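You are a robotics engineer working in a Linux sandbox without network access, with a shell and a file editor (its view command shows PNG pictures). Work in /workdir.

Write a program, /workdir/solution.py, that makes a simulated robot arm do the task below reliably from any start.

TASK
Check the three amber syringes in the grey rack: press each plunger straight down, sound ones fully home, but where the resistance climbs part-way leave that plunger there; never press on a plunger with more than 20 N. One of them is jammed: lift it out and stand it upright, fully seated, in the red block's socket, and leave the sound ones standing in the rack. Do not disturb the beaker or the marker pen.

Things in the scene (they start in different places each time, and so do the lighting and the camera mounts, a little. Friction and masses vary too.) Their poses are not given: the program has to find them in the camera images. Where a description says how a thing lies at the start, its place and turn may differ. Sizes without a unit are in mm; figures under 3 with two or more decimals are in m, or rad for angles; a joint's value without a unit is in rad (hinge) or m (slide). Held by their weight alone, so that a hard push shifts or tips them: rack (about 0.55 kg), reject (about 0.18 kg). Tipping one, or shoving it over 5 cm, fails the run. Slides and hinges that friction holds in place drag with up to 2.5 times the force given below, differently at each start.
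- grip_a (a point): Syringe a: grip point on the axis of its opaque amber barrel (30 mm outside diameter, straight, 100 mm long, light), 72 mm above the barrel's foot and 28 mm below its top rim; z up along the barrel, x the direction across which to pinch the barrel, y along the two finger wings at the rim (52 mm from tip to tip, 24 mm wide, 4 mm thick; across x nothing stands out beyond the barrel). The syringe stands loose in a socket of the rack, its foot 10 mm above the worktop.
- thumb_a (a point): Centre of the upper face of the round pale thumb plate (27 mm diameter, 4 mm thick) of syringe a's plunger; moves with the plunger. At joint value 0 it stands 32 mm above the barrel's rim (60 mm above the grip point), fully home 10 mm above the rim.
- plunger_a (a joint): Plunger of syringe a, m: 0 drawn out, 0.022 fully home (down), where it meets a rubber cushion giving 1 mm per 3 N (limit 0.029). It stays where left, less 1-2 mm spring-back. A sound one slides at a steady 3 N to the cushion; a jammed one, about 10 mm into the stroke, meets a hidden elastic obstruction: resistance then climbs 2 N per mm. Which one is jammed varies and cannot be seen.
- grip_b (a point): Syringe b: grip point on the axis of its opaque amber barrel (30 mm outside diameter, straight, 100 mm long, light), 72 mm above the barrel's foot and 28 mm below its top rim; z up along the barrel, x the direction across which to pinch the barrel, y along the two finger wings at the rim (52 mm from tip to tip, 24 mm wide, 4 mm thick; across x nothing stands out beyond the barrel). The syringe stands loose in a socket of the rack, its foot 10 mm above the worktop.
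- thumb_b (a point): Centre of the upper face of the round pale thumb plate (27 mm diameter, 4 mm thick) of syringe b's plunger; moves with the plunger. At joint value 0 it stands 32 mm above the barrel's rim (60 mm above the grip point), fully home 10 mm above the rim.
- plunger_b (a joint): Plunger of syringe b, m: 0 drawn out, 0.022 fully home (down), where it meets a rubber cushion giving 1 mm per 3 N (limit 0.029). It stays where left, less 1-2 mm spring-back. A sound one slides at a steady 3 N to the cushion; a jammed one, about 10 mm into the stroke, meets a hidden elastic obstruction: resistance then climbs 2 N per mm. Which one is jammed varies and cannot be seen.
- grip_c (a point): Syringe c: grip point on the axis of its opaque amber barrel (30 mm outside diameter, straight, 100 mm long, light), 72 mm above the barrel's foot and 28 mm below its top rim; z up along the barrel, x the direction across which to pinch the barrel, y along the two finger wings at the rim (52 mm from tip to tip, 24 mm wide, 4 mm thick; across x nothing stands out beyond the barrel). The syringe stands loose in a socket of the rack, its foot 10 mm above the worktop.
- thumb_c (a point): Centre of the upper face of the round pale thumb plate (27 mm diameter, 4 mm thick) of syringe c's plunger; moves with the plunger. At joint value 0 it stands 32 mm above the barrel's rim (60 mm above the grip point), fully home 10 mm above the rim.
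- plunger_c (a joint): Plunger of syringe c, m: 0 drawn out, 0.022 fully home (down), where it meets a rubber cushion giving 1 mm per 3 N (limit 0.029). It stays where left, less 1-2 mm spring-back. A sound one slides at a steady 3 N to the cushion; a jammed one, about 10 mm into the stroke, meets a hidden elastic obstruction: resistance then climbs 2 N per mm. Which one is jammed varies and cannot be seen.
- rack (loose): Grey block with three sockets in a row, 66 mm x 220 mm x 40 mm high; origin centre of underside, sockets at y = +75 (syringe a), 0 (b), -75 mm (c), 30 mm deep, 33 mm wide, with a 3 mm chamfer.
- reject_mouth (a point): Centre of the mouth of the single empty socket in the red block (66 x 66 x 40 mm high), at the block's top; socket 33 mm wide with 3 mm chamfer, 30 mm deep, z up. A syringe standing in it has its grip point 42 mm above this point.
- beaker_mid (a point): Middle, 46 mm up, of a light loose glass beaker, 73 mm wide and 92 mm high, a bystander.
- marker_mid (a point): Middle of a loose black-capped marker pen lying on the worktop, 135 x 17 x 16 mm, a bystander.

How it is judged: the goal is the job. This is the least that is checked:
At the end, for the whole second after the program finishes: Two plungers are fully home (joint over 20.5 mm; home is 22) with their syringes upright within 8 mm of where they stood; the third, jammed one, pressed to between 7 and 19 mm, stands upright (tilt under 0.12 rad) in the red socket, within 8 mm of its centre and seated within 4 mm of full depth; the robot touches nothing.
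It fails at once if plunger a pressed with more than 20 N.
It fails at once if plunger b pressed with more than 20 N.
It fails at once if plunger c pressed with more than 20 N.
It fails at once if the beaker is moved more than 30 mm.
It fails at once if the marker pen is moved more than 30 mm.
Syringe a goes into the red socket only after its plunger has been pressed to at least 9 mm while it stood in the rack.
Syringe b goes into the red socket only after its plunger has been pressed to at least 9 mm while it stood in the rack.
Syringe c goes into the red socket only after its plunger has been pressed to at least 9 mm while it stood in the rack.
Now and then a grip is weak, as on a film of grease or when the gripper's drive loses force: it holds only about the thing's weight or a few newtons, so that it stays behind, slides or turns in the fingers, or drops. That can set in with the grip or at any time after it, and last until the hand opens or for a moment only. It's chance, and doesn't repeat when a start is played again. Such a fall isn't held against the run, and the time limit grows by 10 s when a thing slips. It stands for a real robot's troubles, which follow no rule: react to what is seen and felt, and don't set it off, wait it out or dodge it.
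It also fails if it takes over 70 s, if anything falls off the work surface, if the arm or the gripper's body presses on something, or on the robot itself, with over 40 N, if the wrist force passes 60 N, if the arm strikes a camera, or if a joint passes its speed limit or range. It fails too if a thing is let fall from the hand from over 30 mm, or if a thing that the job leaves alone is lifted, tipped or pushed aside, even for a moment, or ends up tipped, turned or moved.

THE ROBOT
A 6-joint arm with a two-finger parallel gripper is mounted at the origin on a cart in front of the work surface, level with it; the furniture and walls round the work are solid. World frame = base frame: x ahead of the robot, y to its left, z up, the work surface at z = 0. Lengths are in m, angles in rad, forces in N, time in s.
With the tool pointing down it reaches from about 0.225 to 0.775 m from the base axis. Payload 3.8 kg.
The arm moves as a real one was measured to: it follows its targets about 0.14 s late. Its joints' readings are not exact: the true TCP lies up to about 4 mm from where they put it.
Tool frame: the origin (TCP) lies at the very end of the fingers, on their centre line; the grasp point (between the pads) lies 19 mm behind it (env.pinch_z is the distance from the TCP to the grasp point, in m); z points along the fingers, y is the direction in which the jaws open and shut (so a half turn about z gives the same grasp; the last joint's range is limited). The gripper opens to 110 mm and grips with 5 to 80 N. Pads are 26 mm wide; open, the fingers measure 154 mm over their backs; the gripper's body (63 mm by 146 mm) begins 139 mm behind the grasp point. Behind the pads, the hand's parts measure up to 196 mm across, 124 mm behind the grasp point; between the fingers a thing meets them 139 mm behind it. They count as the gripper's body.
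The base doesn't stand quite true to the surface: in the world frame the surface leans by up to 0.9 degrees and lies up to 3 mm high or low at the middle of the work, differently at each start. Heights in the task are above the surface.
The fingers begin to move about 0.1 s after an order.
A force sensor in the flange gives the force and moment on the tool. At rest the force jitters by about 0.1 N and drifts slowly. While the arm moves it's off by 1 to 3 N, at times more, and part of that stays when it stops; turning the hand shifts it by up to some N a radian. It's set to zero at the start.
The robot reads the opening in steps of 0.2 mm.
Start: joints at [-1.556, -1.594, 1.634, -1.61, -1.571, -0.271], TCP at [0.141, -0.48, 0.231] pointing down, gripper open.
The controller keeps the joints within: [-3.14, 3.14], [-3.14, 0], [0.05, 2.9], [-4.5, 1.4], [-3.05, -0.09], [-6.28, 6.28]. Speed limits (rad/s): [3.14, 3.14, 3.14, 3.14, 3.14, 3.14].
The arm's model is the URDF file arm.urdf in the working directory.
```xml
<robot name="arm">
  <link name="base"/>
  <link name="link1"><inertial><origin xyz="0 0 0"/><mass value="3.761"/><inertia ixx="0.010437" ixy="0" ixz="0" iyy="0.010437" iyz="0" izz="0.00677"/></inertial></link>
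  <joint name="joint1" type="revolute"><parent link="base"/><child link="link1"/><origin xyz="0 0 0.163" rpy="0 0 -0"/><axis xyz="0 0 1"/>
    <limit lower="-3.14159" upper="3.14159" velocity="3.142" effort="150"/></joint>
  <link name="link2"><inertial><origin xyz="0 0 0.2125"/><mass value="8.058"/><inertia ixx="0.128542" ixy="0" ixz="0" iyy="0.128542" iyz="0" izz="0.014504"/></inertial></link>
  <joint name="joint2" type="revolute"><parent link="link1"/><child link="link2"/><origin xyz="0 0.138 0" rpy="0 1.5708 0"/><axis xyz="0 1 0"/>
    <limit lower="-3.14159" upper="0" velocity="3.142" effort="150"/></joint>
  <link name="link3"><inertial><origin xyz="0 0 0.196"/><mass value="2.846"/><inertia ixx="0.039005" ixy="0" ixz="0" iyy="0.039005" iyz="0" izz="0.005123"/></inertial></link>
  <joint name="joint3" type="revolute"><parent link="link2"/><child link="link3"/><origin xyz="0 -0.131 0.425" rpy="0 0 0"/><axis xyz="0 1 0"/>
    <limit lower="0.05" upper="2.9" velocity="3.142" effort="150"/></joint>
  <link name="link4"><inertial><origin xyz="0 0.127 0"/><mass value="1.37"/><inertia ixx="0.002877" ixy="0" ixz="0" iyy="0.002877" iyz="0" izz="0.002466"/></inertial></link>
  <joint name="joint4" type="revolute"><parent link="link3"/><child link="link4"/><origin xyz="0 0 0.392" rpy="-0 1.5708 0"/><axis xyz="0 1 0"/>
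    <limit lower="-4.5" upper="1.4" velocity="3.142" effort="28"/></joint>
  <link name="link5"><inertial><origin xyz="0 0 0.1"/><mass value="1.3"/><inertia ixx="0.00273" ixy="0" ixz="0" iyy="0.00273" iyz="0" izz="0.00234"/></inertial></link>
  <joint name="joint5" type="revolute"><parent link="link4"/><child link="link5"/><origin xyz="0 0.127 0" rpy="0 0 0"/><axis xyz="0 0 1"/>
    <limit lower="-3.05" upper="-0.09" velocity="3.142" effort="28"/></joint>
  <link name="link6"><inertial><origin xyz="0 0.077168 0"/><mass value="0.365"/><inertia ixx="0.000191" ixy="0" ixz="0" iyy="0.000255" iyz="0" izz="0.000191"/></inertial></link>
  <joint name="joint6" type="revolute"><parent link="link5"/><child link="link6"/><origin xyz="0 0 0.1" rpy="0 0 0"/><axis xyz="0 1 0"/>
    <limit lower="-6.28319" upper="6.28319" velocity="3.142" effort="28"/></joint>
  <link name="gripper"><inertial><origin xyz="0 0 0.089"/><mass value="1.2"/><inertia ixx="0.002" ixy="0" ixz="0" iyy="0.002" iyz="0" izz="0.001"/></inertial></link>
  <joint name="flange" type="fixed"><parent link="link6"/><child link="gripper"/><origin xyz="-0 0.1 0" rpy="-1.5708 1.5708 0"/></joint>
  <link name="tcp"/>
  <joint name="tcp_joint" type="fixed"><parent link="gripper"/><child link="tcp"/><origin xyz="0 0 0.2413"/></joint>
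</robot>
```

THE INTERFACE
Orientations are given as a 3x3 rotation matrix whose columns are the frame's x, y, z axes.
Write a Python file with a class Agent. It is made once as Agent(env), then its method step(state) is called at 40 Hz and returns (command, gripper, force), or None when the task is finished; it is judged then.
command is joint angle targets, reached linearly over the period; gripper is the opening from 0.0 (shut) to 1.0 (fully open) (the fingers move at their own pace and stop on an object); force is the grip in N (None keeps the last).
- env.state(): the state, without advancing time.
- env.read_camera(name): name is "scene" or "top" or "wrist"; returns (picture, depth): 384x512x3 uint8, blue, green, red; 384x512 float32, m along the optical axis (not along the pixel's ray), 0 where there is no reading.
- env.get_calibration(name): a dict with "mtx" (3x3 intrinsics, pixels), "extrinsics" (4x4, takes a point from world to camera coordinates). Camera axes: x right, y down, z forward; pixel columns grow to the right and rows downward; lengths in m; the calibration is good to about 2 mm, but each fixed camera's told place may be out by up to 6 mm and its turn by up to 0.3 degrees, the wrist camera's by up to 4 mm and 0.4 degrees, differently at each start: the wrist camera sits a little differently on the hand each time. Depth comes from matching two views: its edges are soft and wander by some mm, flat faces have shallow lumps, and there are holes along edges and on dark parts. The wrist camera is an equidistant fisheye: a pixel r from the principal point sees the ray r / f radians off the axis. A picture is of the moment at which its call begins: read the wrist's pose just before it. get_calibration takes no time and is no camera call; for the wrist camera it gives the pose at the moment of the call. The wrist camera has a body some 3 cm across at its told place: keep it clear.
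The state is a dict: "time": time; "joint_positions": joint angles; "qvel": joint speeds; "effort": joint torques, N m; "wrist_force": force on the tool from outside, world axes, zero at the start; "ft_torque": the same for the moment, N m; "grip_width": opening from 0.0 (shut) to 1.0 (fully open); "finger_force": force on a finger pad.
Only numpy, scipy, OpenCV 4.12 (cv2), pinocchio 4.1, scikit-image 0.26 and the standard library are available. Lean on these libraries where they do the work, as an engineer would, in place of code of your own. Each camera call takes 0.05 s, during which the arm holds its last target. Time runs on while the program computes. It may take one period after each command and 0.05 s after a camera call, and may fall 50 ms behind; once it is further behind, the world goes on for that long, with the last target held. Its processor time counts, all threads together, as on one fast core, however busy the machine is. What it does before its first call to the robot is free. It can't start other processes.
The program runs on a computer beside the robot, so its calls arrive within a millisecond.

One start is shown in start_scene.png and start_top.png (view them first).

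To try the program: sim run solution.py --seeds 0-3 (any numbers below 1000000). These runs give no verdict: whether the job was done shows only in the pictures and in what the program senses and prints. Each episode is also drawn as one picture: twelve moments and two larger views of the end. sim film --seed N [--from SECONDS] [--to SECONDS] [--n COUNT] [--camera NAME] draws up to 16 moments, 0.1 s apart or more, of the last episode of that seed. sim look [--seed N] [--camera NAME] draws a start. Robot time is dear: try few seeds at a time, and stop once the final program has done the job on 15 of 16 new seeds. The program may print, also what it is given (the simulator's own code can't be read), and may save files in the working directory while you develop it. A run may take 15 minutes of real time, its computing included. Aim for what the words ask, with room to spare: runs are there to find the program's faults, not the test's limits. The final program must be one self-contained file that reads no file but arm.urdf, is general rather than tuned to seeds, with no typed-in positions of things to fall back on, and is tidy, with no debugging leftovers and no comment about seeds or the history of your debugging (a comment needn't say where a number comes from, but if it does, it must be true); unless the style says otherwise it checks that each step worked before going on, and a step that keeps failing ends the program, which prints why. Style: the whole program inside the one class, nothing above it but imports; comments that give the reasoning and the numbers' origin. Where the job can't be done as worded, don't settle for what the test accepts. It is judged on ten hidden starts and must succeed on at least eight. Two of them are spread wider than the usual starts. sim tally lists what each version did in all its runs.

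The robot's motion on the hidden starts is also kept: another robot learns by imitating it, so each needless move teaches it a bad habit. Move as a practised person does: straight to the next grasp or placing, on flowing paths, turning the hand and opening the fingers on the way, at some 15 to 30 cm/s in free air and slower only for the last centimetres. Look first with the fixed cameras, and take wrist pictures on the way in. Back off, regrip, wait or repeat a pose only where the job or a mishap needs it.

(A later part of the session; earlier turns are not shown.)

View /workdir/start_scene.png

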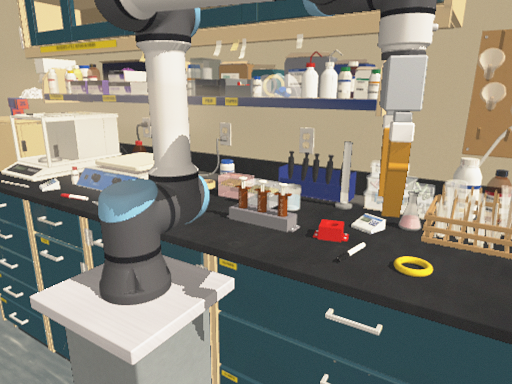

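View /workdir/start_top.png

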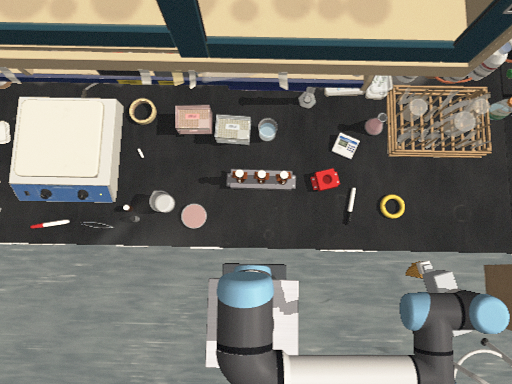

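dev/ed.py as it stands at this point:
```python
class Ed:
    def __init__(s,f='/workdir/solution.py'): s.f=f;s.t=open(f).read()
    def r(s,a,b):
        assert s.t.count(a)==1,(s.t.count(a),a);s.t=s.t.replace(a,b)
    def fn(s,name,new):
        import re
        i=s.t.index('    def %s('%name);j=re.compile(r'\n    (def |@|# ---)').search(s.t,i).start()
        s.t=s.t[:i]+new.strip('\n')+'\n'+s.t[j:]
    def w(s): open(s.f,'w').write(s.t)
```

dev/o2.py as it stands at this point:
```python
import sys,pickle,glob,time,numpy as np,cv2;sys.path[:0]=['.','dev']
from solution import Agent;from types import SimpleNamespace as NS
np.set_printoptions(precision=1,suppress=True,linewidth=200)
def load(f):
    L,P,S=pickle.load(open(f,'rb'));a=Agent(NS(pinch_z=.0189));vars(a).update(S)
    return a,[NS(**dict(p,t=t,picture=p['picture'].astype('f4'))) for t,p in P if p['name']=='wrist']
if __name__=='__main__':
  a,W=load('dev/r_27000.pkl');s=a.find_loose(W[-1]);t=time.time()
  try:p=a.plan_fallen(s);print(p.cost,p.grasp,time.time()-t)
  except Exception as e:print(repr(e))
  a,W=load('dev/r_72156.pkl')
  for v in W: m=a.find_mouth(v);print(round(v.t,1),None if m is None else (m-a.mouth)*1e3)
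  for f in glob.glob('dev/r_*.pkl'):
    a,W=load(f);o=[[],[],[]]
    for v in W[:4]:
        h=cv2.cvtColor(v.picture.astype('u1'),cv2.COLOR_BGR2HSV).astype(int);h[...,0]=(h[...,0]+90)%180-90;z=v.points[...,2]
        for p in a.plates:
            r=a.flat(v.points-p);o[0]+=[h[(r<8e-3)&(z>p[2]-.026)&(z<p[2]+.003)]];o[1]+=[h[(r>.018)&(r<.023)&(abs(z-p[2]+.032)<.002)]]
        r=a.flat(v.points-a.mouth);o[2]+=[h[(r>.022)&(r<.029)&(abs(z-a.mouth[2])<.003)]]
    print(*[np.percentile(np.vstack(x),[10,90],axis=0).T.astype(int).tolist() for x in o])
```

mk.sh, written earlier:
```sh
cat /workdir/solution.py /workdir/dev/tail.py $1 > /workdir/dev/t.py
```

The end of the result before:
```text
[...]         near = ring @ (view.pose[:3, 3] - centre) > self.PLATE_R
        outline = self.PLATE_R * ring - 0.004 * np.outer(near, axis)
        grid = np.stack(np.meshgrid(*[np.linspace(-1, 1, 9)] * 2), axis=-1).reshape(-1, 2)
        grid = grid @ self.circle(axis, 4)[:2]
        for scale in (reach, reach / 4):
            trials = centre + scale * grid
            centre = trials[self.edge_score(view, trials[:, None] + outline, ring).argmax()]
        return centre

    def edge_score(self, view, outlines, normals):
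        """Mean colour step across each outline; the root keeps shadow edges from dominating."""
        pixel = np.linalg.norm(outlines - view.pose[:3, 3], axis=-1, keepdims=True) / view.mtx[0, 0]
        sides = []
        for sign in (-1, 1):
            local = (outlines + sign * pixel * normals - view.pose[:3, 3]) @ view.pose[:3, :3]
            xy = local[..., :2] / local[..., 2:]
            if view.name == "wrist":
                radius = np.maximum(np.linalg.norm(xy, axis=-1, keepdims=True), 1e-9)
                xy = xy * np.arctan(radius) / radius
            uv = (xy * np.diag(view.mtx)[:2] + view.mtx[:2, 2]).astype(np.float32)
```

```bash
cd /workdir/dev; python3 - <<'E'
from ed import Ed
e=Ed()
e.r("self.JAW_MAX, self.GRIP_FORCE\n","self.JAW_MAX, self.squeeze\n")
e.r("        self.held = None\n        self.q = None","        self.squeeze = self.GRIP_FORCE\n        self.held = None\n        self.q = None")
e.r("""        while self.jaw > 0.022:""","""        self.squeeze = self.GRIP_FORCE
        while self.jaw > 0.022:""")
e.r("""            if foot[2] > bottom + 0.004:
                yield from self.lower(bottom)""","""            if self.gap() < self.JAW_BARREL[0]:
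                self.squeeze = 6.0     # only the plate is held: slide on it before the plunger bears 20 N
            if foot[2] > bottom + 0.004:
                yield from self.lower(bottom)""")
e.r("or self.gap() > 0.02 and self.jaw == 0.0:","or (self.gap() > 0.02 and self.jaw == 0.0):")
e.r("0.07 * self.goal().rotation[:, 0]","0.055 * self.goal().rotation[:, 0]")
e.r("""        # The arm is still behind x = 0.26. Points on depth edges hang in mid-air.""","""        # The arm in its start pose is behind x = 0.28. Points on depth edges hang in mid-air.""")
e.r("""Averaged over many mountings,""","""Averaged over a dozen mountings,""")
e.r("        radii = np.append(balls[:, 3], [0.06, 0.06, 0.05])\n","        radii = np.append(balls[:, 3], [0.06, 0.06, 0.05])     # two more wrist joints and mid-forearm\n")
e.w()
E
cat > f5.py <<'E'

_ce=_A.ceiling
Agent.ceiling=lambda s,p:min(_ce(s,p),.168 if p[0]>.45 and s.held is None else 9)
def _fault(s,r):
    t=s.state['time']
    if s.held is not None and s.jaw==0 and s.nf==0 and s.flat(s.foot()-s.berth)>.05: s.nf=1;s.tend=t+.12;print('INJECT',t)
    if t<s.tend: return r[0],max(r[1],.030/.11),r[2]
    return r
Agent.FAULT=1;Agent.fault=_fault
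E
sh mk.sh f5.py; cd ..; sim run dev/t.py --seeds 20-22 | grep -v 'Plunger\|seen-depth'; cat > dev/o7.py <<'E'
from o2 import *
print(sorted(round(c[c[:,2]>.32,0].min(),3) for f in glob.glob('dev/r_*.pkl') for c in [load(f)[0].clutter])[:5])
E
python3 dev/o7.py
```

```text
seed 20: ran (27.03 s, 0.06 s of it while the program computed)
  peaks (forces smoothed over 0.04 s; joint_speed as a share of its limit): {'wrist_N': 15.39, 'joint_speed': 0.76}
  printed:
    key 189823
    The resistance climbed at [23.8 11.6 22.6] mm.
      route [481.   25.3   7.2] 2 0.078 shiftz -3.6
     11.15 held [ 0.   0.  53.1] -> [-0.1 -0.  52.5] ax -0.000
    INJECT 11.8
    Mishap at 12.1 s: the barrel slid out of the fingers.
     12.78 loose wrist None
     12.78 loose top (array([580.8, -88.8,  24.1]), array([  0.,   0., 100.]))
     14.05 loose wrist (array([565.6, -72.2,  10.8]), array([ 71.9, -69.5,   1.5]))
     14.25 loose wrist (array([566.2, -71.5,  11.5]), array([ 71.2, -70.3,   0.3]))
     16.76 loose wrist (array([566.2, -70.4,  12. ]), array([ 70.7, -70.7,   0.4]))
     20.58 held [-51.7   0.   18.4] -> [-50.9   0.   17.6] ax 0.940
      mouth [ 415.9 -256.1   36.4] [5.4 5.3 0.5]
      22.13 lowered 2.2
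      seated False None len 119.5
    The syringe is not seen seated; looking for it.
     23.41 loose wrist None
     23.41 loose top (array([ 410.4, -249.5,   86.9]), array([  0.,   0., 100.]))
     25.43 loose wrist (array([ 418. , -253.7,    6. ]), array([  0.,   0., 100.]))
     25.63 loose wrist (array([ 418.1, -253.8,    6.2]), array([  0.,   0., 100.]))
      seated True [-3.2 -3.  -0.3] len 119.5
    Done: two plungers are home and the jammed syringe is seated in the red block.
      end 25.6
seed 21: stopped at 24.13 s: the arm or the gripper's body pressed on something with over 40 N (arm wrist2 on reagent_shelf_c0) (24.13 s, 0.07 s of it while the program computed)
  peaks (forces smoothed over 0.04 s; joint_speed as a share of its limit): {'wrist_N': 16.28, 'joint_speed': 0.53}
  printed:
    key 250848
    The resistance climbed at [23.8 23.7 12.5] mm.
      route [542.6 116.9   0.9] 2 0.068 shiftz -9.2
     11.43 held [ 0.  -0.  53.1] -> [ 0.3 -0.  52.8] ax -0.000
    INJECT 12.075
    Mishap at 12.3 s: the barrel slid out of the fingers.
     13.05 loose wrist None
     13.05 loose top None
     13.05 loose scene (array([374.4,  40.1,  23.5]), array([  0.,   0., 100.]))
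     14.38 loose wrist (array([429.7,  54.4,   3.9]), array([-99.4, -11. ,   0.8]))
     14.57 loose wrist (array([428.7,  53.6,   3.8]), array([-99.5,  -9.6,   0.9]))
     16.73 loose wrist (array([431.3,  53.2,   3.2]), array([-99.6,  -9. ,   0.7]))
     20.48 held [-51.7  -0.   10.8] -> [-52.1  -0.   10.1] ax 0.940
      mouth [ 390.3 -267.6   30.8] [-5.3 -7.   4.1]
      21.90 lowered 3.2
      seated False None len 119.2
    The syringe is not seen seated; looking for it.
     23.20 loose wrist None
     23.20 loose top None
     23.20 loose scene (array([ 381.4, -276. ,   73. ]), array([  0.,   0., 100.]))
seed 22: ran (29.9 s, 0.4 s of it while the program computed)
  peaks (forces smoothed over 0.04 s; joint_speed as a share of its limit): {'wrist_N': 26.91, 'joint_speed': 0.39}
  printed:
    key 95303
    The resistance climbed at [12.  23.4 23.8] mm.
      route [504.8 -90.9   7.7] 1 0.062 shiftz -2.9
     11.60 held [-0.   0.  53.1] -> [ 0.2  0.  52.8] ax 0.000
    INJECT 12.25
     12.28 held [ 0.2  0.  52.8] -> [ 0.6  0.  52.8] ax 0.000
      mouth [ 406.1 -194.3   37.1] [ 2.2 -5.8  0.9]
      12.70 lowered 52.0
     13.15 held [ 0.6  0.  52.8] -> [47.4  0.  63.9] ax -0.470
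    The barrel caught on the socket's edge.
     13.65 held [47.4  0.  63.9] -> [53.7  0.  60.2] ax -0.524
      mouth [ 408.3 -200.2   38.1] [ 1.  -0.9 -0.5]
      14.82 lowered 28.6
     15.28 held [53.7  0.  60.2] -> [52.4 -0.  59.6] ax -0.524
    The barrel caught on the socket's edge.
     15.80 held [52.4 -0.  59.6] -> [52.5 -0.  59.6] ax -0.524
      mouth [ 409.4 -201.1   37.6] None
     16.50 held [52.5 -0.  59.6] -> [52.5 -0.  59.6] ax -0.524
      mouth [ 409.4 -201.1   37.6] None
     17.00 held [52.5 -0.  59.6] -> [52.5 -0.  59.5] ax -0.524
      mouth [ 409.4 -201.1   37.6] None
     17.50 held [52.5 -0.  59.5] -> [52.4 -0.  59.5] ax -0.524
      mouth [ 409.4 -201.1   37.6] None
    Mishap at 18.0 s: the wrist camera cannot line the syringe up with the red block.
     18.32 held [52.4 -0.  59.5] -> [52.5 -0.  59.6] ax -0.524
      19.07 lowered 39.8
     20.30 loose wrist (array([ 407.6, -143.1,   11. ]), array([-37.2,  91.9,  12.6]))
     20.50 loose wrist (array([ 407.7, -142.5,   11.4]), array([-37.1,  92.1,  12.1]))
     22.20 loose wrist (array([ 407.5, -142.6,   10.1]), array([-36. ,  92.3,  14. ]))
     26.07 held [-38.9  -0.   26.5] -> [-37.2  -0.   24.1] ax 0.702
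      mouth [ 409.4 -201.1   37.6] [0.8 2.8 0.4]
      27.57 lowered 2.8
      seated True [ 0.2  0.4 -0.3] len 119.0
    Done: two plungers are home and the jammed syringe is seated in the red block.
      end 28.6
seed 20 drawn, picture: /workdir/pics/film_58_20.png
seed 21 drawn, picture: /workdir/pics/film_58_21.png
seed 22 drawn, picture: /workdir/pics/film_58_22.png
3 run
[np.float64(0.636), np.float64(0.642), np.float64(0.643), np.float64(0.644), np.float64(0.644)]
```

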